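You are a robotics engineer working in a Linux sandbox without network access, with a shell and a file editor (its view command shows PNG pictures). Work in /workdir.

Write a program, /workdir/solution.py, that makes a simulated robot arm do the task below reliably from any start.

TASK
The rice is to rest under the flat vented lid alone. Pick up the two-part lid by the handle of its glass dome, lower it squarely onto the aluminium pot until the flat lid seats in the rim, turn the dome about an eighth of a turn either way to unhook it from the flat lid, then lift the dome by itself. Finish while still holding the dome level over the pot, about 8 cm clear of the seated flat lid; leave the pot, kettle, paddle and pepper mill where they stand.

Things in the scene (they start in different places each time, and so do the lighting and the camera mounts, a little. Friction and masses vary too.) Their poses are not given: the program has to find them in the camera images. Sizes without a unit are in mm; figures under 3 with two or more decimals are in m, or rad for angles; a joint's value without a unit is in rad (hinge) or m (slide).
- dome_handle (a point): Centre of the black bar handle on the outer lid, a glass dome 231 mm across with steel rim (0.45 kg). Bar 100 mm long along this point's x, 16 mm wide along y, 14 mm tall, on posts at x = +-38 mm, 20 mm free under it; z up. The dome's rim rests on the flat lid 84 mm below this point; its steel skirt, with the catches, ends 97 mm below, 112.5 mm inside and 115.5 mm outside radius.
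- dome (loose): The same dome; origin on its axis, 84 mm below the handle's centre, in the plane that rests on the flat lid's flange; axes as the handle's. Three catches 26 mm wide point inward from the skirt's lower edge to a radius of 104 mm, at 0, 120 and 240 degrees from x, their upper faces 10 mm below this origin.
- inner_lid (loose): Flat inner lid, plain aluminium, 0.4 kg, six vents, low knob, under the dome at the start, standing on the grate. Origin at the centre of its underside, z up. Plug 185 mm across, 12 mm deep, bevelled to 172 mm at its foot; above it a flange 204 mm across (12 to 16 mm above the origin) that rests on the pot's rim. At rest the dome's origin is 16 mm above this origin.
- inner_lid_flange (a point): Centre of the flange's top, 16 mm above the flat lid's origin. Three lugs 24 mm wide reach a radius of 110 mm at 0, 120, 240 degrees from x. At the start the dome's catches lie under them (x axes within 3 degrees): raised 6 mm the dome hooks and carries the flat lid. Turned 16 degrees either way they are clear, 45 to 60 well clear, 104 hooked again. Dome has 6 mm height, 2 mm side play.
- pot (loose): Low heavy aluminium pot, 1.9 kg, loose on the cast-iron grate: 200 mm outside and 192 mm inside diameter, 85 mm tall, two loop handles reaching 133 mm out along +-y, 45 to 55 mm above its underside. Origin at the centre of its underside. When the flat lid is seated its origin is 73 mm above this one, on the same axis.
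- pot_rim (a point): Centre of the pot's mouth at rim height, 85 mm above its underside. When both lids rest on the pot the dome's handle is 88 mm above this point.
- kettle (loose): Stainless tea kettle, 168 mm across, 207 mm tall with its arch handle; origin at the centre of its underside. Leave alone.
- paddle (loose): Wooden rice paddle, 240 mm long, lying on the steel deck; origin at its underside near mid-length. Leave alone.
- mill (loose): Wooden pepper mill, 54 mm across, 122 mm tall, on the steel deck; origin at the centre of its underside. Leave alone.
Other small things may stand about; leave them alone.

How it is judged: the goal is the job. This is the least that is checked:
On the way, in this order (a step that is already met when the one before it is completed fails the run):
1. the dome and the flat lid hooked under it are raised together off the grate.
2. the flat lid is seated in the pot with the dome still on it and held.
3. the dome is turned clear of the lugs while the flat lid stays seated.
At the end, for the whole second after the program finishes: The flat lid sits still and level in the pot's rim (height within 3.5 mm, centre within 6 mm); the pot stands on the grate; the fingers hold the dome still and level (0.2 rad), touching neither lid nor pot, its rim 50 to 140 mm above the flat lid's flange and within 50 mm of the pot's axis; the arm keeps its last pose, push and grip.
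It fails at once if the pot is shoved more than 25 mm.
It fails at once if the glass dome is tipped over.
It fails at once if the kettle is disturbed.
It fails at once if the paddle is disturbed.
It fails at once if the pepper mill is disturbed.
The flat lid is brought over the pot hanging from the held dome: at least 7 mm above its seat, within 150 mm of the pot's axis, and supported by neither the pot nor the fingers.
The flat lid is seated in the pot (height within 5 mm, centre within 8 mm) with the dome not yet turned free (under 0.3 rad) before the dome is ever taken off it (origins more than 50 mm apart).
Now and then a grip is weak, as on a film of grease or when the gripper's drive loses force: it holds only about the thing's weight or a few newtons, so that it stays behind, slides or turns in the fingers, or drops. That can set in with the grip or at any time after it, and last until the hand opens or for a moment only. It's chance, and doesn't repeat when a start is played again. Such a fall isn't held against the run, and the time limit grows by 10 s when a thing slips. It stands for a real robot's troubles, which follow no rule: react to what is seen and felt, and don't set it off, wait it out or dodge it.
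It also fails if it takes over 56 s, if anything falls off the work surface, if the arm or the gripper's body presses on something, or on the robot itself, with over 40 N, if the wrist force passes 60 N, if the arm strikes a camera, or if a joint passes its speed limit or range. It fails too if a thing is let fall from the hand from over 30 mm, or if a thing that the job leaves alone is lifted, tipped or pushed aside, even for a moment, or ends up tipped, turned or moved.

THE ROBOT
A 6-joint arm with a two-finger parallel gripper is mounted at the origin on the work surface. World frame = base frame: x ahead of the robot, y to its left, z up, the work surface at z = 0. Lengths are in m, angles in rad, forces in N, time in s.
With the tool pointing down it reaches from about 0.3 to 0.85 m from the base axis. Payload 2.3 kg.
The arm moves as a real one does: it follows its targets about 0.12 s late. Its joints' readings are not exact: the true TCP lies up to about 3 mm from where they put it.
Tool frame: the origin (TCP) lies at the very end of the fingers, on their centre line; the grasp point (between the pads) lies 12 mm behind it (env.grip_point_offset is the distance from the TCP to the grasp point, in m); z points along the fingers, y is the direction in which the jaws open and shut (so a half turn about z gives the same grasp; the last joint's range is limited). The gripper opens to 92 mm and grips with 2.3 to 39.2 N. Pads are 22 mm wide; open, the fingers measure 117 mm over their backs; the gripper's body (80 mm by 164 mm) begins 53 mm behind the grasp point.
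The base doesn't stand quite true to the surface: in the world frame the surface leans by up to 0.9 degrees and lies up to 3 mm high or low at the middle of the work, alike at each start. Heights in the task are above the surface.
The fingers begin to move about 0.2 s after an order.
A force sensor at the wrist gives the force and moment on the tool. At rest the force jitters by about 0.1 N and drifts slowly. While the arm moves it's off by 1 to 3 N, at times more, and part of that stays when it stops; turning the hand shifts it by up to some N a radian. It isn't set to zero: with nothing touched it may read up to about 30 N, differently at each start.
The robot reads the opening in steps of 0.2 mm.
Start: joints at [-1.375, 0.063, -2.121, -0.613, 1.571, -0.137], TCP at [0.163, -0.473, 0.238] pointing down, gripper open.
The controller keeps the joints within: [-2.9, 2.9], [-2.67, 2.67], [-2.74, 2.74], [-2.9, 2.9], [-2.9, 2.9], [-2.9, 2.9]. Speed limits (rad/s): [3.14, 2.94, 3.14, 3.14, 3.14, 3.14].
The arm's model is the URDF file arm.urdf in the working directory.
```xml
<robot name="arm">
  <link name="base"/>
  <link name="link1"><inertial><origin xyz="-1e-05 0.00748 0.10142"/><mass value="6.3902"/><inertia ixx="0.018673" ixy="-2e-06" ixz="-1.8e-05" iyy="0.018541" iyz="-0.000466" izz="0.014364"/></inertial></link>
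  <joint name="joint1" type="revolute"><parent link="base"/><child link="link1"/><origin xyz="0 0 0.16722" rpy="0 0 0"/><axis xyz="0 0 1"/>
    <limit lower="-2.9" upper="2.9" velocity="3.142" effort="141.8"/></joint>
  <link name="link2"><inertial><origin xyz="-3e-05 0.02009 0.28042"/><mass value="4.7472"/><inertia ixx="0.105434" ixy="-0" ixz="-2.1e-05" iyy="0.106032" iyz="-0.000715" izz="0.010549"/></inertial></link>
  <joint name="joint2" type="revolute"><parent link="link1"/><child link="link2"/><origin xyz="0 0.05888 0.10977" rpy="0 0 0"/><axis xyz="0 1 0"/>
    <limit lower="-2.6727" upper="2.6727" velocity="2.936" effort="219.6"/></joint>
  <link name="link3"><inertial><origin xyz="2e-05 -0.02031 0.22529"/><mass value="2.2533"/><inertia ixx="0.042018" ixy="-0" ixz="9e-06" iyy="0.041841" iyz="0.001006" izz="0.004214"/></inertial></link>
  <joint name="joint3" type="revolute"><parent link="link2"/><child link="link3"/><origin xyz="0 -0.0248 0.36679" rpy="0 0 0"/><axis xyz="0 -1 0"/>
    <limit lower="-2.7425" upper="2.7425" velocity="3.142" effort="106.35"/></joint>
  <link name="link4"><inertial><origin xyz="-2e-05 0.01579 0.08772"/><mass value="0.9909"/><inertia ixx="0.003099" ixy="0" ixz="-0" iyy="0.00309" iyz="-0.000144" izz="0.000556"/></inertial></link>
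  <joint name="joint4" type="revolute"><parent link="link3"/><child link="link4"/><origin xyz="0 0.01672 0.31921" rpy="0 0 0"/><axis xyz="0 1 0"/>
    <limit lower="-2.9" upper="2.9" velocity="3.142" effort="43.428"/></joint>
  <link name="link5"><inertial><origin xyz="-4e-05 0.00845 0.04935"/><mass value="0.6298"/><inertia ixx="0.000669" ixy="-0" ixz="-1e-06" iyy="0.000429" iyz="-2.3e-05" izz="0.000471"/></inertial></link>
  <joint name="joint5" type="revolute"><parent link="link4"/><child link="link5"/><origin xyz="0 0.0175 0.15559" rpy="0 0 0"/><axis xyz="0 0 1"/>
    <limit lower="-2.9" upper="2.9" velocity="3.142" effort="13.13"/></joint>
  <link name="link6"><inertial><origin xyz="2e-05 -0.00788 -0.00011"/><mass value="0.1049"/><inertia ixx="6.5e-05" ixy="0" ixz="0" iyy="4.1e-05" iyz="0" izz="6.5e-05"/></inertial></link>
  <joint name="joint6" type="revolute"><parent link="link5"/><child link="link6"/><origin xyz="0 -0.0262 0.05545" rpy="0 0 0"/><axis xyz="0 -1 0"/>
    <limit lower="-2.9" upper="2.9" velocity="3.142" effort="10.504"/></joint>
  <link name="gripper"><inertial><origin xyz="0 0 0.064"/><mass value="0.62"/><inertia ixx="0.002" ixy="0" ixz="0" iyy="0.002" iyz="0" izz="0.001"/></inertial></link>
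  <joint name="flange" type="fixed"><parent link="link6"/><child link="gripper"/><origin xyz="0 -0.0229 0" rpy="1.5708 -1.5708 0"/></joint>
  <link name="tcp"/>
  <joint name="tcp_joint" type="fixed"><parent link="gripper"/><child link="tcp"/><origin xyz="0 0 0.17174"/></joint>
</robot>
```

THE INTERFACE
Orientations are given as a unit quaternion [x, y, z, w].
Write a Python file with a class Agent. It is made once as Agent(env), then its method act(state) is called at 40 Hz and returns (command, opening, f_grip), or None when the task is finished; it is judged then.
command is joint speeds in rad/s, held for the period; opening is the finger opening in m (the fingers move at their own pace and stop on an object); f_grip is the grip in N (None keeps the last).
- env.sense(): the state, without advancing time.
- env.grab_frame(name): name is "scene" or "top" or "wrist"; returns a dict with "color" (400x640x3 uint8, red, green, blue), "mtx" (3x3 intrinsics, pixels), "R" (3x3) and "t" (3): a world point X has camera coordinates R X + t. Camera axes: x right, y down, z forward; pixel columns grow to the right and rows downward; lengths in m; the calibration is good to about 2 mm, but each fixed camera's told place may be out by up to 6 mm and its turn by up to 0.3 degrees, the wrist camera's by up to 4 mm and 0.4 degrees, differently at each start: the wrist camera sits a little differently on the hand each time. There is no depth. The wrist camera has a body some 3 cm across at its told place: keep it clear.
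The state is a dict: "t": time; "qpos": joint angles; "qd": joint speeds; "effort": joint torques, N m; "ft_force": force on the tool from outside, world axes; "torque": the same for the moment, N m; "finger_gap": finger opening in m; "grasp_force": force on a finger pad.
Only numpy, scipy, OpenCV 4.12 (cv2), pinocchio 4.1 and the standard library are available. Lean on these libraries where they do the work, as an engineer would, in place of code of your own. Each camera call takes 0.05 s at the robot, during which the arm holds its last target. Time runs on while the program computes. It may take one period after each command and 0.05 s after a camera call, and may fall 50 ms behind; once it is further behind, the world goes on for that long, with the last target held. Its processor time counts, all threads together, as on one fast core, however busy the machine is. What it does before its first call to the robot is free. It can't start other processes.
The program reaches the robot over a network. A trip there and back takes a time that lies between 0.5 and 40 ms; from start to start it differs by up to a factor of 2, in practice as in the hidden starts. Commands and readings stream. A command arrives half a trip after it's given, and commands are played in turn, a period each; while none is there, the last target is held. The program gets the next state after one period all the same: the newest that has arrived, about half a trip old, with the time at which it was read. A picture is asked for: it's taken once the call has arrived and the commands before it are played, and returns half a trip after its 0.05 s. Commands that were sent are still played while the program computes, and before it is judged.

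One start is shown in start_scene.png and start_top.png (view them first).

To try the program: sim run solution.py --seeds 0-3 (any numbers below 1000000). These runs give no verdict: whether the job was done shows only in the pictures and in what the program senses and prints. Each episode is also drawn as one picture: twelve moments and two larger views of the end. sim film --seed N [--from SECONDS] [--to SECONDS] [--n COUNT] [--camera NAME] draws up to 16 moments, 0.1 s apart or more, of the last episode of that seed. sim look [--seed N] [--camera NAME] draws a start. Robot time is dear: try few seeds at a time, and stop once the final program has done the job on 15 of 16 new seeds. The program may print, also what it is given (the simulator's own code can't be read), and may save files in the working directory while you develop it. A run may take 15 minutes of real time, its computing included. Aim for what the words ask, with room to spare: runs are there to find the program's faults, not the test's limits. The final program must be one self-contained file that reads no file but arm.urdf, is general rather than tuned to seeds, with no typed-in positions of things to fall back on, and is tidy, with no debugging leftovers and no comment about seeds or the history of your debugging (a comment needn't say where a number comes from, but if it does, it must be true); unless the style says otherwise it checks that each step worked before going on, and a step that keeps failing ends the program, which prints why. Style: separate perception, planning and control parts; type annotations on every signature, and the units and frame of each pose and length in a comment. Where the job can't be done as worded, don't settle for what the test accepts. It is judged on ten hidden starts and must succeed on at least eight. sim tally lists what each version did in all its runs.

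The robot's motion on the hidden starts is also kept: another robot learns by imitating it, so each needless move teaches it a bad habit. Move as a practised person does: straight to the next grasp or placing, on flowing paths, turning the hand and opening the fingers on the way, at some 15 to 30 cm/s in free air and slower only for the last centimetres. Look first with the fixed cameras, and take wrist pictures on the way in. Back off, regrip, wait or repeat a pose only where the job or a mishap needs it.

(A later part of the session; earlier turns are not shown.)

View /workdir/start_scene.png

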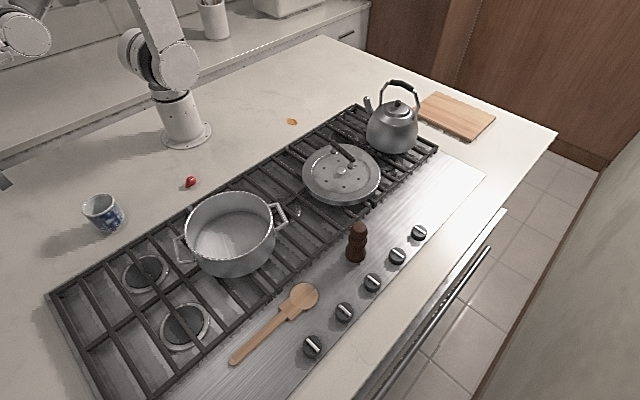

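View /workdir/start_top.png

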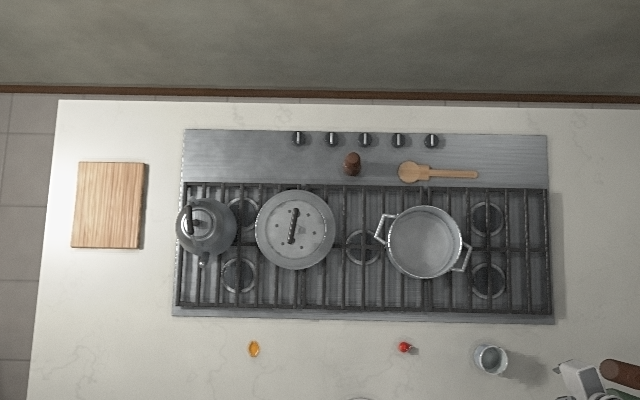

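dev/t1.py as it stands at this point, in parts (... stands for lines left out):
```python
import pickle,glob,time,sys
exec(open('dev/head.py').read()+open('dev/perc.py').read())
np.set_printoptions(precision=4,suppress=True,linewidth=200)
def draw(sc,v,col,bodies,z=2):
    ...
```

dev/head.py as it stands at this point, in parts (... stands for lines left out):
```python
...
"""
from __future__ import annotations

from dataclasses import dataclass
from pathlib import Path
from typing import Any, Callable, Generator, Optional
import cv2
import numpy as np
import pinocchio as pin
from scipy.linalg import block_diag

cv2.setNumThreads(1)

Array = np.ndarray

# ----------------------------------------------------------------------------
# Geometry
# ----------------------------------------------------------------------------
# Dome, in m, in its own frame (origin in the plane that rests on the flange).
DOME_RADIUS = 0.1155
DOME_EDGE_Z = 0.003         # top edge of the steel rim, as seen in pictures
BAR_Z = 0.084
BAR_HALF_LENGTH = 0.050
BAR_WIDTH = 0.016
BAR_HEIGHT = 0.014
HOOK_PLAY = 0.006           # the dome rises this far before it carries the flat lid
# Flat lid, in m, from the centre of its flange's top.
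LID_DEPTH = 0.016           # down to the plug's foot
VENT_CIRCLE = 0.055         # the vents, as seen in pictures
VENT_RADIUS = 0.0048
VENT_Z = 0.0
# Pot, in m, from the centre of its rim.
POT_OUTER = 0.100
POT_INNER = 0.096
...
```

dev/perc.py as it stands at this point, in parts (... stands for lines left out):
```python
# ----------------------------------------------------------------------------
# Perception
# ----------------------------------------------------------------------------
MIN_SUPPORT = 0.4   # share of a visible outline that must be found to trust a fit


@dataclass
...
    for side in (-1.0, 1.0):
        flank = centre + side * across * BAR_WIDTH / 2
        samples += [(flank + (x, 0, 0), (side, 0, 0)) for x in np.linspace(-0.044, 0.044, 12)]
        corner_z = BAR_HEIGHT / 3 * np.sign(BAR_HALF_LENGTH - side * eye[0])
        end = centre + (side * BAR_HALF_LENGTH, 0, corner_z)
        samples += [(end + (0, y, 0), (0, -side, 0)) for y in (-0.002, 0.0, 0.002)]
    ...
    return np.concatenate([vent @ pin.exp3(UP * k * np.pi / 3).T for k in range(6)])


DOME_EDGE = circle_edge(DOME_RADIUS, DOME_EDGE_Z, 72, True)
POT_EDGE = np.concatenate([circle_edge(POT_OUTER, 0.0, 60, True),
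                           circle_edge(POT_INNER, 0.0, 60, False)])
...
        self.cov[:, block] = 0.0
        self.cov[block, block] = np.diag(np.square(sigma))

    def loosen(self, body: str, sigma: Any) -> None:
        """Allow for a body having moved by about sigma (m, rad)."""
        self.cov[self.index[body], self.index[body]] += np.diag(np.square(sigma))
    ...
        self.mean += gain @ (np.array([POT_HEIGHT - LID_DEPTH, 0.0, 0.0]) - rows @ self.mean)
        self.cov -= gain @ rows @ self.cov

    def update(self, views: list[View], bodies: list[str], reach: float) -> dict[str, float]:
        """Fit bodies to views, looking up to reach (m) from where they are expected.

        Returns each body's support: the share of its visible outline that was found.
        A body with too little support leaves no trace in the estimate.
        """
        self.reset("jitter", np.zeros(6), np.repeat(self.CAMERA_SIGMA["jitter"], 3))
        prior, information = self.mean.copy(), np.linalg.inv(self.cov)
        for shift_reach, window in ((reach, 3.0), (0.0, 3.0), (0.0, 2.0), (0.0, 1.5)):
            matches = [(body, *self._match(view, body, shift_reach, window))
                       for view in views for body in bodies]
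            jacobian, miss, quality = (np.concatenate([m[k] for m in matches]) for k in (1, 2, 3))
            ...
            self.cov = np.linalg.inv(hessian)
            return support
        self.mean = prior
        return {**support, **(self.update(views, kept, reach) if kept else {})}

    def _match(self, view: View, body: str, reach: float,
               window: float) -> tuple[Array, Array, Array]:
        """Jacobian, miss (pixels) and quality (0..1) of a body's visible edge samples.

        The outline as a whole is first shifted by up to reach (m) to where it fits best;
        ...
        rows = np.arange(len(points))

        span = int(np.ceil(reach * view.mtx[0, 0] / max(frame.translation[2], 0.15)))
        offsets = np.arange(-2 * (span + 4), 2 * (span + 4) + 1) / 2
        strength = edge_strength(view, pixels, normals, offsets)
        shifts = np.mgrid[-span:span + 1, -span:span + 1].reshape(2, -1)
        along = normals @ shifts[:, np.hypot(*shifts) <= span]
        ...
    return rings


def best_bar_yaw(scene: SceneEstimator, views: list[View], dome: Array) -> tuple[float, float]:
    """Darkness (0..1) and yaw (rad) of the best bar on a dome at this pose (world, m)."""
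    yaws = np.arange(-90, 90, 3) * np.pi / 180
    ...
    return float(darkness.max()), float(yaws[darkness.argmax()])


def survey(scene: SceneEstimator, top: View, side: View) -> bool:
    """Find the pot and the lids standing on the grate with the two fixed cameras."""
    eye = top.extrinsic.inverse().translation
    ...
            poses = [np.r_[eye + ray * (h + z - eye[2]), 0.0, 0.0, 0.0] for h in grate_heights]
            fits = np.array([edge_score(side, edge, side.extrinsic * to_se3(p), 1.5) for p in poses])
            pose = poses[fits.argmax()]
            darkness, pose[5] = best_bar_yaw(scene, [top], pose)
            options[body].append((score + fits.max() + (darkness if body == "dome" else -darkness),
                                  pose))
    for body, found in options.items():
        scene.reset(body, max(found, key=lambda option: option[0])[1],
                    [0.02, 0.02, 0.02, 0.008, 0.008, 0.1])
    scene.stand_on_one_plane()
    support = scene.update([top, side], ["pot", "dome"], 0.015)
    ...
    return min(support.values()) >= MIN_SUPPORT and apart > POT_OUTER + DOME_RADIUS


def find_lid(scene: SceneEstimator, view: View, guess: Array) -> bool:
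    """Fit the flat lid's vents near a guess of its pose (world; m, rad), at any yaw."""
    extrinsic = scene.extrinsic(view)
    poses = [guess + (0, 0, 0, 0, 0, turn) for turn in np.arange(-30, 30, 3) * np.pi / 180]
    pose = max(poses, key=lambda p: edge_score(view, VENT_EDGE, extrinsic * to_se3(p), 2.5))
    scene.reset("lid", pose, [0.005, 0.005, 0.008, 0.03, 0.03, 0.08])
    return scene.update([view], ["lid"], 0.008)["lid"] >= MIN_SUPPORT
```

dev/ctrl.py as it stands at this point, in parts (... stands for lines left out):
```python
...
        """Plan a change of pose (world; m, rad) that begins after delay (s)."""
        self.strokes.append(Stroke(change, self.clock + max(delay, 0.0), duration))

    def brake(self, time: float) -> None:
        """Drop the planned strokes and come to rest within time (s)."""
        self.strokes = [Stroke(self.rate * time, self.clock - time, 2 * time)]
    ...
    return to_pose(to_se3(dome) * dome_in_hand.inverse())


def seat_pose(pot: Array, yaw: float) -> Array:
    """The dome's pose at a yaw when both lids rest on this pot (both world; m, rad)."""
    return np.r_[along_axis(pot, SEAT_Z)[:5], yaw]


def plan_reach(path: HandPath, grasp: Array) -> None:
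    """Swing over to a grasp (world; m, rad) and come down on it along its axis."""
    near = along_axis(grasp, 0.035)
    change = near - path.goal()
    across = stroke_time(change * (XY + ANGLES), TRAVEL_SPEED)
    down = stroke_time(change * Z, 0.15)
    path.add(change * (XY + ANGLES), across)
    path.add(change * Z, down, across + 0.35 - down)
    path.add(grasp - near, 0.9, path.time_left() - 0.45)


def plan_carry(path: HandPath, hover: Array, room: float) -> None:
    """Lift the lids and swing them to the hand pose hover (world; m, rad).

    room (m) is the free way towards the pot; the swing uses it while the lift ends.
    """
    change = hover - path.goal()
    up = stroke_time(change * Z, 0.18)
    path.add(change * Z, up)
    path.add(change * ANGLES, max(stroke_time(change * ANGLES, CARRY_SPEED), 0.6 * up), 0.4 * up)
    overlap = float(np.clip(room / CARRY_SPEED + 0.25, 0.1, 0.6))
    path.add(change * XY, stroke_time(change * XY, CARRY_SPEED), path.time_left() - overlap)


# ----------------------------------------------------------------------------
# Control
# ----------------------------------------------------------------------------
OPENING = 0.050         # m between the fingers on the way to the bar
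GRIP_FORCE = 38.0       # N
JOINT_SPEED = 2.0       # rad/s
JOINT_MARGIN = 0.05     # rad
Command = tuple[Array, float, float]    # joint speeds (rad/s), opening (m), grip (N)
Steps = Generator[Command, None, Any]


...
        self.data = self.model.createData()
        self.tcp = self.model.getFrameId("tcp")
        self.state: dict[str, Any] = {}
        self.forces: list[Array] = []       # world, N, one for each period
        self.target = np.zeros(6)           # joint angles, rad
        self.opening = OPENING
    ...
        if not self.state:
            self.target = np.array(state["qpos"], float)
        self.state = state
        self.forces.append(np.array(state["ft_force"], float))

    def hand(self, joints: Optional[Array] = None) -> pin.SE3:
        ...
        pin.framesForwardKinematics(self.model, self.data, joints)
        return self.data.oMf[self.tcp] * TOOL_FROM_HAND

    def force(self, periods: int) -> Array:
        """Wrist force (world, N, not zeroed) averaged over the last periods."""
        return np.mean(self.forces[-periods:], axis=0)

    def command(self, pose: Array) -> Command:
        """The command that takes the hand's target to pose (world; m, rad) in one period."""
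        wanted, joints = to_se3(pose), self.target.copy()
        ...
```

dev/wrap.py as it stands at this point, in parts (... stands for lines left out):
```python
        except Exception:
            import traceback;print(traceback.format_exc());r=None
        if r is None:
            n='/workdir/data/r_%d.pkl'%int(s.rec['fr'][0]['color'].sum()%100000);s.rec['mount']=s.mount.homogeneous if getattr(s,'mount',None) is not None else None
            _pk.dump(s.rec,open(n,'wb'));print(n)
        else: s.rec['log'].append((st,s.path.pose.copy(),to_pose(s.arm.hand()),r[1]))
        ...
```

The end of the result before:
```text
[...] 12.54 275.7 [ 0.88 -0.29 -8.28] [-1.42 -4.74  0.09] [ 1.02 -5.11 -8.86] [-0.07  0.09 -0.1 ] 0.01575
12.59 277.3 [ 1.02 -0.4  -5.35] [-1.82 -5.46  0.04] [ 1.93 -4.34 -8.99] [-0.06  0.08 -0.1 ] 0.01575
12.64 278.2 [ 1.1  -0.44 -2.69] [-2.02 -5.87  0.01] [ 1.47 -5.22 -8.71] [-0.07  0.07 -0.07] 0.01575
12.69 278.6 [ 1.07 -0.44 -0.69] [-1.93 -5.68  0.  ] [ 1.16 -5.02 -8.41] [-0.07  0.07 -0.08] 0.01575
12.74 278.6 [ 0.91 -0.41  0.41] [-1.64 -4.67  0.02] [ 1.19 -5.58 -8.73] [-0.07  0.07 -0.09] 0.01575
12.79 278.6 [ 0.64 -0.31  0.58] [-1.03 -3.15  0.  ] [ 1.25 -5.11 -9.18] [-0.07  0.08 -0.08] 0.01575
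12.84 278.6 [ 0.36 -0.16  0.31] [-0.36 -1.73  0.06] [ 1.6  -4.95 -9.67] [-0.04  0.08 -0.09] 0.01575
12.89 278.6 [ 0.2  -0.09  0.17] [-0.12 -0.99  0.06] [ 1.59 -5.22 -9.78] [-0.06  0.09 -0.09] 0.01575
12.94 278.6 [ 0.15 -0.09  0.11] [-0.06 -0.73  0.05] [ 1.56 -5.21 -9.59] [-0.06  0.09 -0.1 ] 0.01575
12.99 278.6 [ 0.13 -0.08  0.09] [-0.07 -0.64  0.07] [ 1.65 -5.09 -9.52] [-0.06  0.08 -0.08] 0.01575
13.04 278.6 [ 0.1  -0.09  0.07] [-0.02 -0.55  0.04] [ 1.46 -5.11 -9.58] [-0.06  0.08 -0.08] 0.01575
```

```bash
cd /workdir; python - <<'E'
def rep(s,a,b):
    assert s.count(a)==1,a
    return s.replace(a,b)
s=open('dev/head.py').read()
s=rep(s,"DOME_EDGE_Z = 0.003 ","DOME_EDGE_Z = 0.005 ")
s=rep(s,"VENT_CIRCLE = 0.055         # the vents, as seen in pictures","VENT_CIRCLE = 0.0552        # the vents, as seen in pictures")
s=rep(s,"VENT_Z = 0.0\n","VENT_Z = -0.0022\n")
s=rep(s,"from dataclasses","import copy\nfrom dataclasses")
s=rep(s,"from scipy.linalg import block_diag\n","")
s=rep(s,"BAR_HEIGHT = 0.014\n","BAR_CORNER_Z = 0.0026       # of its rounded ends' outline, from its axis\n")
s=s[:s.index("def wrap(")]+'''def wrap(angle: float, period: float) -> float:
    """The angle (rad) brought within half a period (rad) of zero."""
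    return (angle + period / 2) % period - period / 2


def seat_pose(pot: Array, yaw: float) -> Array:
    """Pose of the lids, at a yaw, when they rest in this pot (both world; m, rad)."""
    return np.r_[along_axis(pot, SEAT_Z)[:5], yaw]


'''
open('dev/head.py','w').write(s)

s=open('dev/perc.py').read()
s=rep(s,"BAR_HEIGHT / 3 *","BAR_CORNER_Z *")
s=rep(s,"circle_edge(DOME_RADIUS, DOME","circle_edge(DOME_RADIUS - 0.0003, DOME")
s=rep(s,"MIN_SUPPORT = 0.4   # share of a visible outline that must be found to trust a fit\n","MIN_SUPPORT = 0.45  # share of a visible outline that must be found to use a fit\nGOOD_SUPPORT = 0.7  # and to look no further\n")
s=rep(s,'''    def loosen(''','''    def put_dome_in_hand(self, hand: pin.SE3, dome_in_hand: pin.SE3) -> None:
        """Start the dome again from its place in a hand (world, m).

        The pads centre and square the bar; it is free only to slide and pivot between them.
        """
        bar = dome_in_hand.act(UP * BAR_Z) * (1.0, 0.0, 1.0)
        pivot = pin.SE3(pin.exp3(np.array([0.0, to_pose(dome_in_hand)[4], 0.0])), bar)
        dome = hand * pivot * pin.SE3(np.eye(3), -UP * BAR_Z)
        self.reset("dome", to_pose(dome), np.zeros(6))
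        spread = np.kron(np.eye(2), dome.rotation)
        spread[:3, 3:] = dome.rotation @ pin.skew(UP * BAR_Z)
        spread *= [0.003, 0.0004, 0.004, 0.005, 0.02, 0.006]
        self.cov[self.index["dome"], self.index["dome"]] = spread @ spread.T

    def loosen(''')
s=rep(s,"""reach: float) -> dict[str, float]:
""","""reach: float,
               windows: tuple[float, ...] = (3.0, 3.0, 2.0, 1.5)) -> dict[str, float]:
""")
s=rep(s,"""        Returns each body's support""","""        windows (pixels) limit each sample's search for its edge, round by round.
        Returns each body's support""")
s=rep(s,"""        for shift_reach, window in ((reach, 3.0), (0.0, 3.0), (0.0, 2.0), (0.0, 1.5)):
            matches = [(body, *self._match(view, body, shift_reach, window))""","""        for index, window in enumerate(windows):
            matches = [(body, *self._match(view, body, 0.0 if index else reach, window))""")
s=rep(s,"self.update(views, kept, reach) if","self.update(views, kept, reach, windows) if")
s=rep(s,"        offsets = np.arange(-2 * (span + 4), 2 * (span + 4) + 1) / 2\n","        offsets = np.arange(-span - window - 1, span + window + 1.25, 0.5)\n")
s=rep(s,"""            darkness, pose[5] = best_bar_yaw(scene, [top], pose)
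            options[body].append((score + fits.max() + (darkness if body == "dome" else -darkness),
                                  pose))
""","""            darkness, yaw = best_bar_yaw(scene, top, pose)
            if body == "dome":
                score, pose[5] = score + darkness, yaw
            options[body].append((score + fits.max(), pose))
""")
s=rep(s,"0.008, 0.008, 0.1])","0.012, 0.012, 0.1])")
a=s.index("def best_bar_yaw");b=s.index("def survey")
s=s[:a]+'''def best_bar_yaw(scene: SceneEstimator, view: View, dome: Array) -> tuple[float, float]:
    """Darkness (0..1) and yaw (rad) of the best bar on a dome at this pose (world; m, rad).

    Of the bar's two yaws, the one nearer to the pose's is returned.
    """
    turns = np.radians(np.arange(-90, 90, 3))
    x, y = np.meshgrid(np.linspace(-0.04, 0.04, 9), [0.0, -0.018, 0.018])
    spots = (x + 1j * y).ravel() * np.exp(1j * turns)[:, None]
    points = np.stack([spots.real, spots.imag, np.full(spots.shape, BAR_Z)], axis=-1)
    gray = view.sample(view.pixels(points, scene.extrinsic(view) * to_se3(dome))) + 1.0
    gray = gray.reshape(len(turns), 3, -1)
    darkness = np.mean(np.maximum(1 - gray[:, 0] / gray[:, 1:].min(axis=1), 0.0), axis=1)
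    return float(darkness.max()), float(dome[5] + turns[darkness.argmax()])


'''+s[b:]
s=s[:s.index("def find_lid")]+'''def find_lid(scene: SceneEstimator, view: View, guess: Array) -> bool:
    """Fit the flat lid by its vents, near a guess of its pose (world; m, rad).

    The vents repeat every sixth of a turn: the yaw nearest to the guess is taken.
    """
    cell, half, slide = 0.001, 84, 14       # m, cells, cells
    axis = np.arange(-half, half + 1) * cell
    grid = np.stack(np.meshgrid(axis, axis, [VENT_Z], indexing="ij"), axis=-1)[:, :, 0]
    flat = np.log(view.sample(view.pixels(grid, scene.extrinsic(view) * to_se3(guess))) + 10.0)
    flat = cv2.GaussianBlur(flat, (0, 0), 1.0)
    around = cv2.circle(np.zeros((19, 19), np.uint8), (9, 9), 9, 1)
    spots = cv2.GaussianBlur(np.clip((cv2.erode(flat, around) - flat) / 0.15, 0, 1), (0, 0), 1.0)
    options = []
    for turn in np.radians(np.arange(-30, 30, 1.5)):
        vents = VENT_CIRCLE / cell * np.exp(1j * (turn + np.pi / 2 + np.arange(6) * np.pi / 3))
        corners = np.rint(np.c_[vents.real, vents.imag]).astype(int) + half - slide
        votes = sum(spots[i:i + 2 * slide + 1, j:j + 2 * slide + 1] for i, j in corners)
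        _, count, _, (j, i) = cv2.minMaxLoc(votes)
        options.append((count, (i - slide) * cell, (j - slide) * cell, turn))
    count, x, y, turn = max(options)
    if count < 2.2:
        return False
    pose = np.r_[to_se3(guess).act(np.array([x, y, 0.0])), guess[3:5], guess[5] + turn]
    scene.reset("lid", pose, [0.005, 0.005, 0.008, 0.03, 0.03, 0.05])
    return scene.update([view], ["lid"], 0.003)["lid"] >= MIN_SUPPORT


def find_held_dome(scene: SceneEstimator, view: View, hand: pin.SE3,
                   expected: pin.SE3) -> Optional[pin.SE3]:
    """The dome's frame in the hand's (m), allowing for its having slid from the expected one.

    hand is the hand's frame (world, m) at the moment of the wrist view.
    """
    def slid(along: float, down: float, pivot: float) -> pin.SE3:
        bar = expected.act(UP * BAR_Z)
        turn = pin.exp3(np.array([0.0, pivot, 0.0]))
        return pin.SE3(turn, bar - turn @ bar + (along, 0.0, -down)) * expected

    drops = np.arange(-0.006, 0.022, 0.003)
    to_camera = scene.extrinsic(view) * hand
    edge = outline("dome", (to_camera * expected).inverse().translation)
    before = scene.mean.copy(), scene.cov.copy()
    for slides, pivots, needed in (([0.0], [0.0], GOOD_SUPPORT),
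                                   (np.linspace(-0.012, 0.012, 7), np.linspace(-0.3, 0.3, 13),
                                    MIN_SUPPORT)):
        scene.mean, scene.cov = before[0].copy(), before[1].copy()
        guesses = [slid(x, z, angle) for x in slides for z in drops for angle in pivots]
        scene.put_dome_in_hand(hand, max(guesses, key=lambda g: edge_score(view, edge, to_camera * g, 2.0)))
        if scene.update([view], ["dome"], 0.008)["dome"] >= needed:
            return hand.inverse() * to_se3(scene.pose("dome"))
    return None


def find_loose_dome(scene: SceneEstimator, wrist: View, fixed: list[View], near: Array) -> bool:
    """Search for a fallen dome, at any height and tilt, around the pose near (world; m, rad)."""
    rim_z = scene.pose("pot")[2]
    lowest = rim_z - POT_HEIGHT + LID_DEPTH
    tilts = [0.16 * (i + j * np.exp(1j * np.pi / 3)) for i in range(-5, 6) for j in range(-5, 6)]
    rings = []
    for tilt in (t for t in tilts if abs(t) < 0.7):
        for z in np.arange(lowest + 0.9 * DOME_RADIUS * np.sin(abs(tilt)), rim_z + 0.035, 0.016):
            plane = np.r_[near[:2], z + DOME_EDGE_Z, tilt.real, tilt.imag, near[5]]
            score, centre = find_rings(wrist, scene.extrinsic(wrist), to_se3(plane),
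                                       (0.21, 0.21), DOME_RADIUS, 1)[0]
            rings.append((score, along_axis(np.r_[centre, plane[3:]], -DOME_EDGE_Z)))
    fits = []
    for _, pose in sorted(rings, key=lambda ring: -ring[0])[:10]:
        trial = copy.deepcopy(scene)
        for views, windows in (([wrist], (8.0, 6.0, 4.0, 2.0)), ([wrist, *fixed], (5.0, 3.0, 2.0))):
            pose[5] = best_bar_yaw(trial, wrist, pose)[1]
            trial.reset("dome", pose, FALLEN_SIGMA)
            trial.update(views, ["dome"], 0.004, windows)
            pose = trial.pose("dome")
        support = trial.update([wrist], ["dome"], 0.0)["dome"]
        fits.append((support + best_bar_yaw(trial, wrist, pose)[0], support, pose))
    _, support, pose = max(fits, key=lambda fit: fit[0])
    pose[5] = near[5] + wrap(pose[5] - near[5], np.pi)
    scene.reset("dome", pose, FALLEN_SIGMA)
    return scene.update([wrist], ["dome"], 0.0)["dome"] >= GOOD_SUPPORT


'''
s=rep(s,"and to look no further\n","and to look no further\nFALLEN_SIGMA = np.array([0.02, 0.02, 0.02, 0.15, 0.15, 0.2])    # m, rad\n")
open('dev/perc.py','w').write(s)

s=open('dev/ctrl.py').read()
a=s.index("def seat_pose");b=s.index("# ----------------------------------------------------------------------------\n# Control")
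s=s[:a]+'''def plan_reach(path: HandPath, grasp: Array) -> None:
    """Swing over to a grasp (world; m, rad) and come down on it along its axis."""
    near = along_axis(grasp, 0.035)
    change = near - path.goal()
    across = stroke_time(change * (XY + ANGLES), TRAVEL_SPEED)
    vertical = stroke_time(change * Z, 0.15)
    if change[2] > 0:
        path.add(change * Z, vertical)
        path.add(change * (XY + ANGLES), across, vertical / 2)
    else:
        path.add(change * (XY + ANGLES), across)
        path.add(change * Z, vertical, across + 0.35 - vertical)
    path.add(grasp - near, 0.9, path.time_left() - (0.2 if change[2] > 0 else 0.45))


def plan_lift(path: HandPath, goal: Array, gentle: float, room: float) -> None:
    """Lift the hand and swing it to goal (world; m, rad).

    The first gentle (m) of the lift are slow. room (m) is the free way to the side, which
    the swing uses while the lift ends.
    """
    change = goal - path.goal() - Z * gentle
    ease = stroke_time(Z * gentle, 0.07)
    up = stroke_time(change * Z, 0.18)
    path.add(Z * gentle, ease)
    path.add(change * Z, up, 0.55 * ease)
    path.add(change * ANGLES, max(stroke_time(change * ANGLES, CARRY_SPEED), 0.6 * up),
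             path.time_left() - 0.6 * up)
    overlap = float(np.clip(room / CARRY_SPEED + 0.25, 0.1, 0.6))
    path.add(change * XY, stroke_time(change * XY, CARRY_SPEED), path.time_left() - overlap)


'''+s[b:]
s=rep(s,'''    def brake(''','''    def steer(self, goal: Array, duration: float = 0.0) -> None:
        """Bend the planned strokes, from now on, so that they end at goal (world; m, rad)."""
        change = goal - self.goal()
        self.add(change, max(duration, stroke_time(change, CARRY_SPEED)))

    def way_left(self) -> float:
        """Horizontal distance (m) to the goal."""
        return float(np.linalg.norm((self.goal() - self.pose)[:2]))

    def brake(''')
a=s.index("    def force(");b=s.index("    def command(")
s=s[:a]+'''    def lift_force(self, periods: int) -> float:
        """Median upward force at the wrist (N, not zeroed) over the last periods."""
        return float(np.median(self.forces[-periods:]))

    def has_bar(self) -> bool:
        """Whether something is between the shut fingers."""
        return self.state["finger_gap"] > BAR_WIDTH - 0.005

    def grips_firmly(self) -> bool:
        """Whether the pads lie flat on the bar and press as hard as ordered."""
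        return (abs(self.state["finger_gap"] - BAR_WIDTH) < 0.002
                and self.state["grasp_force"] > 0.6 * GRIP_FORCE)

'''+s[b:]
s=rep(s,"self.forces: list[Array] = []       # world, N, one for each period","self.forces: list[float] = []       # along world z, N, one for each period")
s=rep(s,'np.array(state["ft_force"], float)','float(state["ft_force"][2])')
open('dev/ctrl.py','w').write(s)
E
cat > dev/task.py <<'E'
# ----------------------------------------------------------------------------
# The task
# ----------------------------------------------------------------------------
MAX_GRIPS = 5
MAX_TRIES = 3           # of a step within one grip
LAG = 0.15              # s by which the arm follows its target
HOOKED = np.radians(8)  # twist up to which the catches carry the flat lid safely
FREE = np.radians(30)   # twist from which they pass the lugs safely
POT_VIEW = 0.13         # m from the pot's axis, where the camera sees the rim past the dome


class Agent:
    """Runs the job as a coroutine that yields one command in each period."""

    def __init__(self, env: Any) -> None:
        self.env = env
        self.arm = Arm()
        self.scene = SceneEstimator()
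        self.path = HandPath(np.zeros(6))
        self.mount = pin.SE3.Identity()     # hand -> wrist camera as told, m
        self.held = pin.SE3.Identity()      # the dome's frame in the hand's, m
        self.gripped = self.held            # the same when the fingers shut
        self.holding = False
        self.twisted = False                # whether the dome has been turned on the flat lid
        self.home = np.zeros(6)             # where the lids first stood (world; m, rad)
        self.steps = self.job()

    def act(self, state: dict[str, Any]) -> Optional[Command]:
        """The next command, or None once the job is done or given up."""
        self.arm.read(state)
        try:
            return next(self.steps, None)
        except Failure as failure:
            print(f"Gave up at {state['t']:.1f} s: {failure}.")
            return None

    def job(self) -> Steps:
        """The whole job, taken up again from what is seen after each mishap."""
        self.path = HandPath(to_pose(self.arm.hand()))
        self.mount = self.look("wrist").extrinsic * self.arm.hand()
        if not any(survey(self.scene, self.look("top"), self.look("scene"))
                   for _ in range(MAX_TRIES)):
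            raise Failure("the fixed cameras do not show the pot and the lids")
        self.home = self.scene.pose("dome")
        for _ in range(MAX_GRIPS):
            try:
                yield from self.grip()
                if not self.lid_seated():
                    yield from self.hook()
                    yield from self.seat_lid()
                yield from self.unhook()
                yield from self.lift_dome()
                print(f"Done at {self.arm.state['t']:.1f} s.")
                return
            except Mishap as mishap:
                print(f"At {self.arm.state['t']:.1f} s: {mishap}; gripping anew.")
                yield from self.let_go_and_look()
        raise Failure(f"{MAX_GRIPS} grips went wrong")

    # Steps of the job

    def grip(self) -> Steps:
        """Reach for the bar, correct the aim with the wrist camera, and shut the fingers."""
        arm, scene, path = self.arm, self.scene, self.path
        plan_reach(path, grasp_pose(scene.pose("dome")))
        if self.first_reach():
            yield from self.until(lambda: path.way_left() < 0.03)
            if scene.update([self.look("wrist")], ["dome", "pot"], 0.015)["dome"] < MIN_SUPPORT:
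                raise Mishap("the wrist camera does not show the dome where it was expected")
            path.steer(grasp_pose(scene.pose("dome")), 0.6)
        unloaded = arm.lift_force(20)
        while path.time_left() > 0.25:
            yield from self.tick()
            if arm.lift_force(2) - unloaded > 10.0:
                raise Mishap("the fingers struck something")
        arm.opening = 0.0
        yield from self.until(lambda: not path.strokes and arm.state["grasp_force"] > 1.0
                              and arm.state["finger_gap"] < OPENING - 0.01, 1.2)
        yield from self.until(arm.grips_firmly, 0.3)
        if not arm.grips_firmly():
            raise Mishap("the grip on the bar is not firm")
        self.holding = True
        self.held = arm.hand().inverse() * to_se3(scene.pose("dome"))
        view = self.look_at_held_dome()
        self.gripped = self.held
        guess = scene.pose("lid" if self.twisted else "dome")
        if not find_lid(scene, view, guess):
            scene.reset("lid", guess, FALLEN_SIGMA)

    def hook(self) -> Steps:
        """Turn the catches back under the lugs, if a mishap has moved them."""
        if abs(self.twist()) > HOOKED:
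            lid = self.scene.pose("lid")
            self.path.steer(hand_pose(along_axis(lid, HOOK_PLAY / 3), self.held))
            yield from self.finish_strokes()
        self.twisted = False

    def seat_lid(self) -> Steps:
        """Carry the lids over the pot and lower them until the flat lid sits in the rim."""
        scene = self.scene
        for _ in range(MAX_TRIES):
            yield from self.carry()
            yield from self.lower(seat_pose(scene.pose("pot"), scene.pose("dome")[5]),
                                  LID_DEPTH + HOOK_PLAY, 6.5)
            view = self.look_at_held_dome()
            resting = along_axis(scene.pose("dome"), -HOOK_PLAY / 2)
            if not find_lid(scene, view, resting):
                scene.reset("lid", resting, FALLEN_SIGMA)
            if self.lid_seated():
                return
            print("The flat lid stands on the rim; lifting it for a new look at the pot.")
            scene.loosen("pot", [0.005, 0.005, 0.002, 0.0, 0.0, 0.0])
        raise Failure("the flat lid does not seat in the pot")

    def carry(self) -> Steps:
        """Lift the lids and swing them over the pot, with a look at both on the way."""
        scene, path = self.scene, self.path
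        yaw = scene.pose("dome")[5]

        def hover() -> Array:
            height = RIM_CLEARANCE + LID_DEPTH - SEAT_Z + HOOK_PLAY
            return hand_pose(along_axis(seat_pose(scene.pose("pot"), yaw), height), self.held)

        distance = np.linalg.norm((scene.pose("dome") - scene.pose("pot"))[:2])
        goal = hover()
        if distance < 0.8 * POT_VIEW:
            aside = (self.home - scene.pose("pot")) * XY
            goal += aside / np.linalg.norm(aside) * 0.8 * POT_VIEW
        plan_lift(path, goal, HOOK_PLAY + 0.002, distance - 2 * DOME_RADIUS - 0.02)
        if distance < 0.8 * POT_VIEW:
            yield from self.until(lambda: path.time_left() < 0.1)
        else:
            yield from self.until(lambda: path.way_left() < POT_VIEW
                                  and goal[2] - path.pose[2] < 0.002)
        view = self.look_at_held_dome()
        scene.update([view], ["pot"], 0.015)
        if not find_lid(scene, view, along_axis(scene.pose("dome"), -HOOK_PLAY)):
            raise Failure("the flat lid does not hang under the dome")
        path.steer(hover(), 0.6)
        yield from self.until(lambda: path.time_left() < 0.4)

    def lower(self, rest: Array, slow: float, load: float) -> Steps:
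        """Lower the dome towards its pose at rest (world; m, rad) until it touches down.

        The last slow (m) are felt for; touching down takes load (N) off the wrist. The hand
        ends with the dome in the middle of its play.
        """
        arm, path = self.arm, self.path
        bottom = hand_pose(rest, self.held)
        hanging = arm.lift_force(24)
        path.steer(bottom + Z * (slow + 0.004), 0.7)
        yield from self.until(lambda: path.time_left() < 0.25)
        while (support := arm.lift_force(2) - hanging) < load:
            height = path.goal()[2] - bottom[2]
            if height < -0.012:
                raise Failure("the dome finds nothing to rest on")
            speed = 0.03 if height > HOOK_PLAY and support < 2.5 else 0.012
            path.add(-Z * speed * PERIOD, 0.1)
            yield from self.tick()
        path.brake(PERIOD)
        path.add(Z * (arm.hand().translation[2] + HOOK_PLAY / 2 - path.goal()[2]), 0.2)
        yield from self.until(lambda: not path.strokes)

    def unhook(self) -> Steps:
        """Turn the dome clear of the lugs, keeping it centred on the flat lid."""
        scene, path = self.scene, self.path

        def turned() -> Array:
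            dome = along_axis(scene.pose("lid"), HOOK_PLAY / 2)
            goal = hand_pose(np.r_[dome[:3], level, dome[5] + twist], self.held)
            return np.r_[goal[:2], height, goal[3:]]

        if not self.grip_is_sound():
            raise Mishap("the bar has slid in the fingers")
        if abs(self.twist()) > FREE:
            return
        twist = -TWIST if self.twist() < -HOOKED else TWIST
        level = scene.pose("pot")[3:5]
        height = max(path.goal()[2], hand_pose(scene.pose("lid"), self.held)[2] + HOOK_PLAY / 3)
        self.twisted = True
        for _ in range(MAX_TRIES):
            path.steer(turned())
            yield from self.until(lambda: path.time_left() < 0.3)
            view = self.look_at_held_dome()
            find_lid(scene, view, scene.pose("lid"))
            if not self.grip_is_sound():
                raise Mishap("the bar has turned in the fingers")
            if abs(self.twist()) > FREE:
                path.steer(np.r_[turned()[:5], path.goal()[5]])
                yield from self.until(lambda: path.time_left() < 0.1)
                return
        raise Failure("the flat lid turns along with the dome")

    def lift_dome(self) -> Steps:
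        """Raise the dome alone, level, over the pot, and see that the flat lid has stayed."""
        scene, path = self.scene, self.path
        lid = scene.pose("lid")
        rest = np.r_[lid[:3], scene.pose("pot")[3:5], path.goal()[5]]
        plan_lift(path, hand_pose(along_axis(rest, FINAL_LIFT), self.held), 0.012, 0.0)
        yield from self.finish_strokes()
        view = self.look_at_held_dome()
        if find_lid(scene, view, lid):
            trouble = None if self.lid_seated() else "the flat lid has left its seat"
        elif find_lid(scene, view, along_axis(scene.pose("dome"), -HOOK_PLAY)):
            trouble = "the flat lid has come up with the dome"
        else:
            raise Failure("the flat lid is not seen in the pot")
        yield from self.tick()
        if trouble or not self.grip_is_sound():
            yield from self.lower(rest, LID_DEPTH + HOOK_PLAY, 6.5)
            raise Mishap(trouble or "the bar has slid in the fingers")

    def let_go_and_look(self) -> Steps:
        """Open the hand, draw it up a little, and find the dome and the pot again."""
        arm, scene, path = self.arm, self.scene, self.path
        self.holding = False
        arm.opening = OPENING
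        path.brake(0.15)
        rested = scene.pose("dome")
        if arm.has_bar():
            yield from self.until(lambda: arm.state["finger_gap"] > OPENING - 0.015, 0.8)
        scene.loosen("pot", [0.003, 0.003, 0.0, 0.0, 0.0, 0.0])
        near = to_pose(arm.hand())
        for rise in (0.03, 0.06, 0.06):
            path.steer(along_axis(path.goal(), rise) * (1 - ANGLES) + (0, 0, 0, 0, 0, near[5]))
            yield from self.finish_strokes()
            wrist = self.look("wrist")
            scene.reset("dome", rested, FALLEN_SIGMA / 4)
            if (scene.update([wrist], ["dome"], 0.015)["dome"] >= GOOD_SUPPORT + 0.1
                    or find_loose_dome(scene, wrist, [self.look("top"), self.look("scene")], near)):
                return
        raise Failure("the dome is not to be seen")

    # What is seen and felt

    def look(self, camera: str) -> View:
        """Take a picture."""
        view = View.of(camera, self.env.grab_frame(camera))
        if camera == "wrist":
            view.hide_gripper(self.mount, self.arm.state["finger_gap"])
        return view

    def look_at_held_dome(self) -> View:
        """Take a wrist picture and measure from it how the dome sits in the hand."""
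        view = self.look("wrist")
        hand = view.extrinsic.inverse() * self.mount
        found = find_held_dome(self.scene, view, hand, self.held)
        if found is None:
            self.scene.put_dome_in_hand(hand, self.held)
        else:
            self.held = found
        return view

    def first_reach(self) -> bool:
        """Whether the dome has so far been seen only by the fixed cameras."""
        return np.array_equal(self.home, self.scene.pose("dome"))

    def twist(self) -> float:
        """The dome's turn (rad) from the nearest hooked position on the flat lid."""
        return wrap(self.scene.pose("dome")[5] - self.scene.pose("lid")[5], 2 * np.pi / 3)

    def lid_seated(self) -> bool:
        """Whether the flat lid was last seen level and down in the pot's rim."""
        off = self.scene.pose("lid") - seat_pose(self.scene.pose("pot"), 0.0)
        return np.hypot(*off[:2]) < 0.012 and abs(off[2]) < 0.0055 and np.hypot(*off[3:5]) < 0.04

    def grip_is_sound(self) -> bool:
        """Whether the grip is firm and the bar still lies where it was gripped."""
        slide = np.linalg.norm(self.held.act(UP * BAR_Z) - self.gripped.act(UP * BAR_Z))
        pivot = abs(to_pose(self.held)[4] - to_pose(self.gripped)[4])
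        return self.arm.grips_firmly() and slide < 0.004 and pivot < 0.1

    # Letting time pass

    def tick(self) -> Steps:
        """Follow the path for one period, watching the grip."""
        yield self.arm.command(self.path.advance())
        if self.holding and not self.arm.has_bar():
            raise Mishap("the dome has slipped out of the fingers")

    def until(self, done: Callable[[], bool], limit: float = 10.0) -> Steps:
        """Follow the path until done() holds, for limit (s) at the most."""
        end = self.path.clock + limit
        while not done() and self.path.clock < end:
            yield from self.tick()

    def finish_strokes(self) -> Steps:
        """Follow the path to its end and let the arm catch up."""
        yield from self.until(lambda: False, self.path.time_left() + LAG)
E
cat > dev/wrap.py <<'E'

import pickle as _pk, os as _os
np.set_printoptions(precision=1,suppress=True,linewidth=200)
_Base=Agent
_FAULT=None
class _Env:
    def __init__(s,env,rec): s.env=env;s.rec=rec
    def __getattr__(s,n): return getattr(s.env,n)
    def grab_frame(s,n):
        f=s.env.grab_frame(n);s.rec['fr'].append(dict(f,name=n,st=s.rec['st'],mean=s.rec['sc'].mean.copy(),cov=s.rec['sc'].cov.copy()));return f
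_fl=find_lid
def find_lid(sc,v,g):
    ok=_fl(sc,v,g);d=sc.pose('dome');l=sc.pose('lid')
    print(f"{_A.arm.state['t']:.1f} held",to_pose(_A.held)*1e3,'lid',int(ok),'-dome',(l-d)*1e3,'-seat',(l-seat_pose(sc.pose('pot'),0))[:5]*1e3);return ok
class Agent(_Base):
    def __init__(s,env):
        global _A;_A=s
        s.rec={'fr':[],'log':[]};super().__init__(_Env(env,s.rec));s.rec['sc']=s.scene;s.f0=None
    def act(s,st):
        s.rec['st']=st
        try: r=super().act(st)
        except Exception:
            import traceback;print(traceback.format_exc());r=None
        if r is None:
            s.rec['end']=s.scene.mean.copy();del s.rec['sc']
            n='/workdir/data/r_%d.pkl'%int(s.rec['fr'][0]['color'].sum()%100000);s.rec['mount']=s.mount.homogeneous
            _pk.dump(s.rec,open(n,'wb'));print(n)
        else:
            s.rec['log'].append((st,s.path.pose.copy(),to_pose(s.arm.hand()),r[1]))
            if _FAULT: r=_FAULT(s,st,r)
        return r
E
mkdir -p data/old; mv data/r_* data/old/; cat > dev/mk.sh <<'E'
cd /workdir; cat dev/{head,perc,ctrl,task}.py > solution.py; cat solution.py dev/wrap.py > dev/run.py
E
bash dev/mk.sh; sim run dev/run.py --seeds 0-3
```

```text
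seed 0: ran (12.82 s, 0.28 s of it while the program computed)
  peaks (forces smoothed over 0.04 s; joint_speed as a share of its limit): {'wrist_N': 9.07, 'joint_speed': 0.29}
  printed:
    3.7 held [ -1.5  -0.  -69.8  -0.1   5.5  -0.5] lid 1 -dome [  0.3  -0.1  -0.6  -1.7   1.2 -34.8] -seat [  15.4 -307.   -71.7   -2.1    5. ]
    5.7 held [ -1.5   0.  -70.1   0.2   5.6   0.3] lid 1 -dome [  2.   -0.6  -6.3  -0.7  -0.3 -36.2] -seat [   9.3 -150.7   41.4    0.9    0.9]
    8.4 held [ -2.   -0.  -69.4   0.7  13.6  -0.9] lid 1 -dome [  1.   -0.7  -0.8  -0.1   0.3 -34.8] -seat [ 1.5 -0.8 -1.4 -1.7  5.9]
    9.6 held [ -1.3  -0.  -69.4  -0.5   7.1  -0.4] lid 1 -dome [   0.7   -2.1   -4.1   -2.9   10.1 -696.6] -seat [ 2.  -1.2 -1.4  0.6  7.5]
    11.2 held [ -0.1  -0.1 -71.6  -0.6  18.   -0.3] lid 1 -dome [  -2.    -1.2  -83.2   10.     3.2 -838.3] -seat [ 1.9 -1.1 -1.8  0.1  7.7]
    Done at 11.5 s.
    /workdir/data/r_81598.pkl
seed 1: ran (13.66 s, 0.07 s of it while the program computed)
  peaks (forces smoothed over 0.04 s; joint_speed as a share of its limit): {'wrist_N': 9.83, 'joint_speed': 0.29}
  printed:
    4.6 held [ -0.8   0.1 -70.5  -0.6   2.6   0.8] lid 1 -dome [-0.2 -3.   0.5 -1.8  1.2 16. ] -seat [ 19.5 386.1 -73.7  -1.1   2.6]
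    7.0 held [ -0.9   0.2 -70.8   1.6   2.7  -0.5] lid 1 -dome [ 1.3 -2.6 -5.3 -1.7  2.3 18. ] -seat [  8.6 148.5  42.8   2.7   3.3]
    9.3 held [ -1.2   0.4 -70.4   4.1   7.7  -1.7] lid 1 -dome [ 0.8 -1.7  0.1 -2.   0.1 19.5] -seat [ 1.1 -1.5  2.4  0.8  2.8]
    10.6 held [ -0.7  -0.5 -70.7  -6.2   1.    2.5] lid 1 -dome [   0.    -0.9   -2.4    5.7   12.5 -710.2] -seat [ 1.4 -2.6  2.8  1.   3.7]
    12.3 held [ -0.7  -0.5 -70.8  -5.9   0.1   2.3] lid 1 -dome [  -0.8    0.4  -85.5    2.4    4.7 -839.7] -seat [ 1.3 -2.5  2.4  2.2  4.1]
    Done at 12.3 s.
    /workdir/data/r_96621.pkl
seed 2: ran (12.52 s, 0.07 s of it while the program computed)
  peaks (forces smoothed over 0.04 s; joint_speed as a share of its limit): {'wrist_N': 9.4, 'joint_speed': 0.29}
  printed:
    3.6 held [ -1.8  -0.  -70.9  -0.1   6.7   0.3] lid 1 -dome [-0.7 -2.4  0.9 -1.7  1.9 10.8] -seat [  30.8 -322.7  -70.3    1.4    6.5]
    5.6 held [ -1.4   0.1 -71.    1.3   1.2  -0.4] lid 1 -dome [ 0.4 -3.  -5.   0.3  1.1 12.4] -seat [  16.7 -153.6   44.7    1.8   -5.3]
    8.2 held [ -1.6  -0.1 -70.9  -0.6   5.6   0.5] lid 1 -dome [ 0.1 -3.1  0.9 -1.1  4.   9.4] -seat [ 0.7 -3.1  0.6 -0.2  6.7]
    9.4 held [ -1.2   0.1 -70.6   1.    1.9   0.3] lid 1 -dome [  -0.4   -3.4   -2.9   -0.5    9.  -694.8] -seat [ 0.8 -4.5  0.7  1.7  6.4]
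    11.1 held [ -1.1   0.1 -70.6   1.2   0.   -0.5] lid 1 -dome [  -0.9   -0.4  -85.6    1.1    8.3 -835.4] -seat [ 0.9 -4.7  0.1  1.9  6.4]
    Done at 11.2 s.
    /workdir/data/r_16564.pkl
seed 3: ran (34.88 s, 2.99 s of it while the program computed)
  peaks (forces smoothed over 0.04 s; joint_speed as a share of its limit): {'wrist_N': 9.6, 'joint_speed': 0.29}
  printed:
    4.4 held [  0.2  -0.2 -70.7  -1.8  39.6   0.6] lid 1 -dome [-0.7 -1.4  0.2 -3.8 -5.4  9.6] -seat [ -1.4 334.4 -74.3  12.1  30. ]
    6.6 held [  0.3   0.1 -71.2   1.1  38.2   0.5] lid 1 -dome [ 0.6 -0.9 -5.1 -5.3 -2.8 10.9] -seat [  0.8 150.   43.1  -3.5  -4.8]
    8.9 held [ -0.9   0.2 -71.    2.1  48.8  -0. ] lid 1 -dome [ 1.7 -1.6 -1.5 -0.2  1.2 11.2] -seat [ 1.1 -1.2  2.   4.8  9.1]
    10.1 held [ -0.5   0.2 -70.5   1.9  45.5  -1.2] lid 1 -dome [    0.5     3.2    -4.5     3.2     5.9 -1085.4] -seat [1.7 2.1 3.7 3.6 6. ]
    11.7 held [  0.1   0.2 -70.1   2.3  41.   -1.2] lid 0 -dome [   -1.3    -0.9   -85.4     1.6    10.1 -1232.7] -seat [1.7 2.1 3.6 3.5 5.8]
    11.7 held [  0.1   0.2 -70.1   2.3  41.   -1.2] lid 1 -dome [ -0.2   1.   -6.5   2.   -6.2 -29.7] -seat [  2.8   3.9  82.5   3.8 -10.4]
    At 13.8 s: the flat lid has come up with the dome; gripping anew.
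    19.3 held [ -1.1  -0.1 -70.7  -1.2   9.6   0. ] lid 0 -dome [  4.4   3.4  81.3 -33.   48.3 -28.2] -seat [  2.8   3.9  82.5   3.9 -10.3]
    21.1 held [ -1.    0.  -71.3   0.3  14.3  -0.7] lid 1 -dome [  3.    0.7  -5.3  -6.7   7.5 -27.4] -seat [ 6.6 98.5 42.2 -7.3 12.7]
    23.4 held [  2.7   0.3 -69.9   3.8  65.5  -1.5] lid 1 -dome [  1.2  -1.6  -3.4   4.6  -4.6 -18.7] -seat [  4.8   0.1   2.2 -13.5  42. ]
    The flat lid stands on the rim; lifting it for a new look at the pot.
    25.2 held [  1.8   0.3 -71.1   3.9  70.8  -1.6] lid 1 -dome [  2.5  -1.5  -5.3   0.4   0.1 -18.4] -seat [ 4.1 97.8 41.8 -0.9  3.1]
    27.9 held [  1.    0.5 -69.6   6.2  80.1  -2.3] lid 1 -dome [  3.   -1.3  -0.7   0.5  -0.7 -18.3] -seat [ 2.8 -1.7  1.5 -1.8  6.6]
    At 27.9 s: the bar has slid in the fingers; gripping anew.
    30.6 held [ -0.9  -0.  -70.   -0.4   4.8   0.2] lid 1 -dome [  3.1  -1.3  -0.2  -1.1   1.1 -25.5] -seat [ 2.7 -1.8  1.5  3.1  6.5]
    31.8 held [ -0.1  -0.2 -71.6  -2.2  -8.1  -0.2] lid 1 -dome [   1.    -0.5    0.7   -6.9   11.1 -700.3] -seat [ 2.4 -1.6  1.4  4.7  5.8]
    33.5 held [ -0.   -0.2 -71.6  -2.4  -8.8   0.3] lid 1 -dome [  -1.2    0.   -85.1    1.9    5.1 -836.1] -seat [ 2.  -1.2  1.3  2.2  4.4]
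    Done at 33.6 s.
    /workdir/data/r_95320.pkl
seed 0 drawn, picture: /workdir/pics/film_23_0.png
seed 1 drawn, picture: /workdir/pics/film_23_1.png
seed 2 drawn, picture: /workdir/pics/film_23_2.png
seed 3 drawn, picture: /workdir/pics/film_23_3.png
4 run
```

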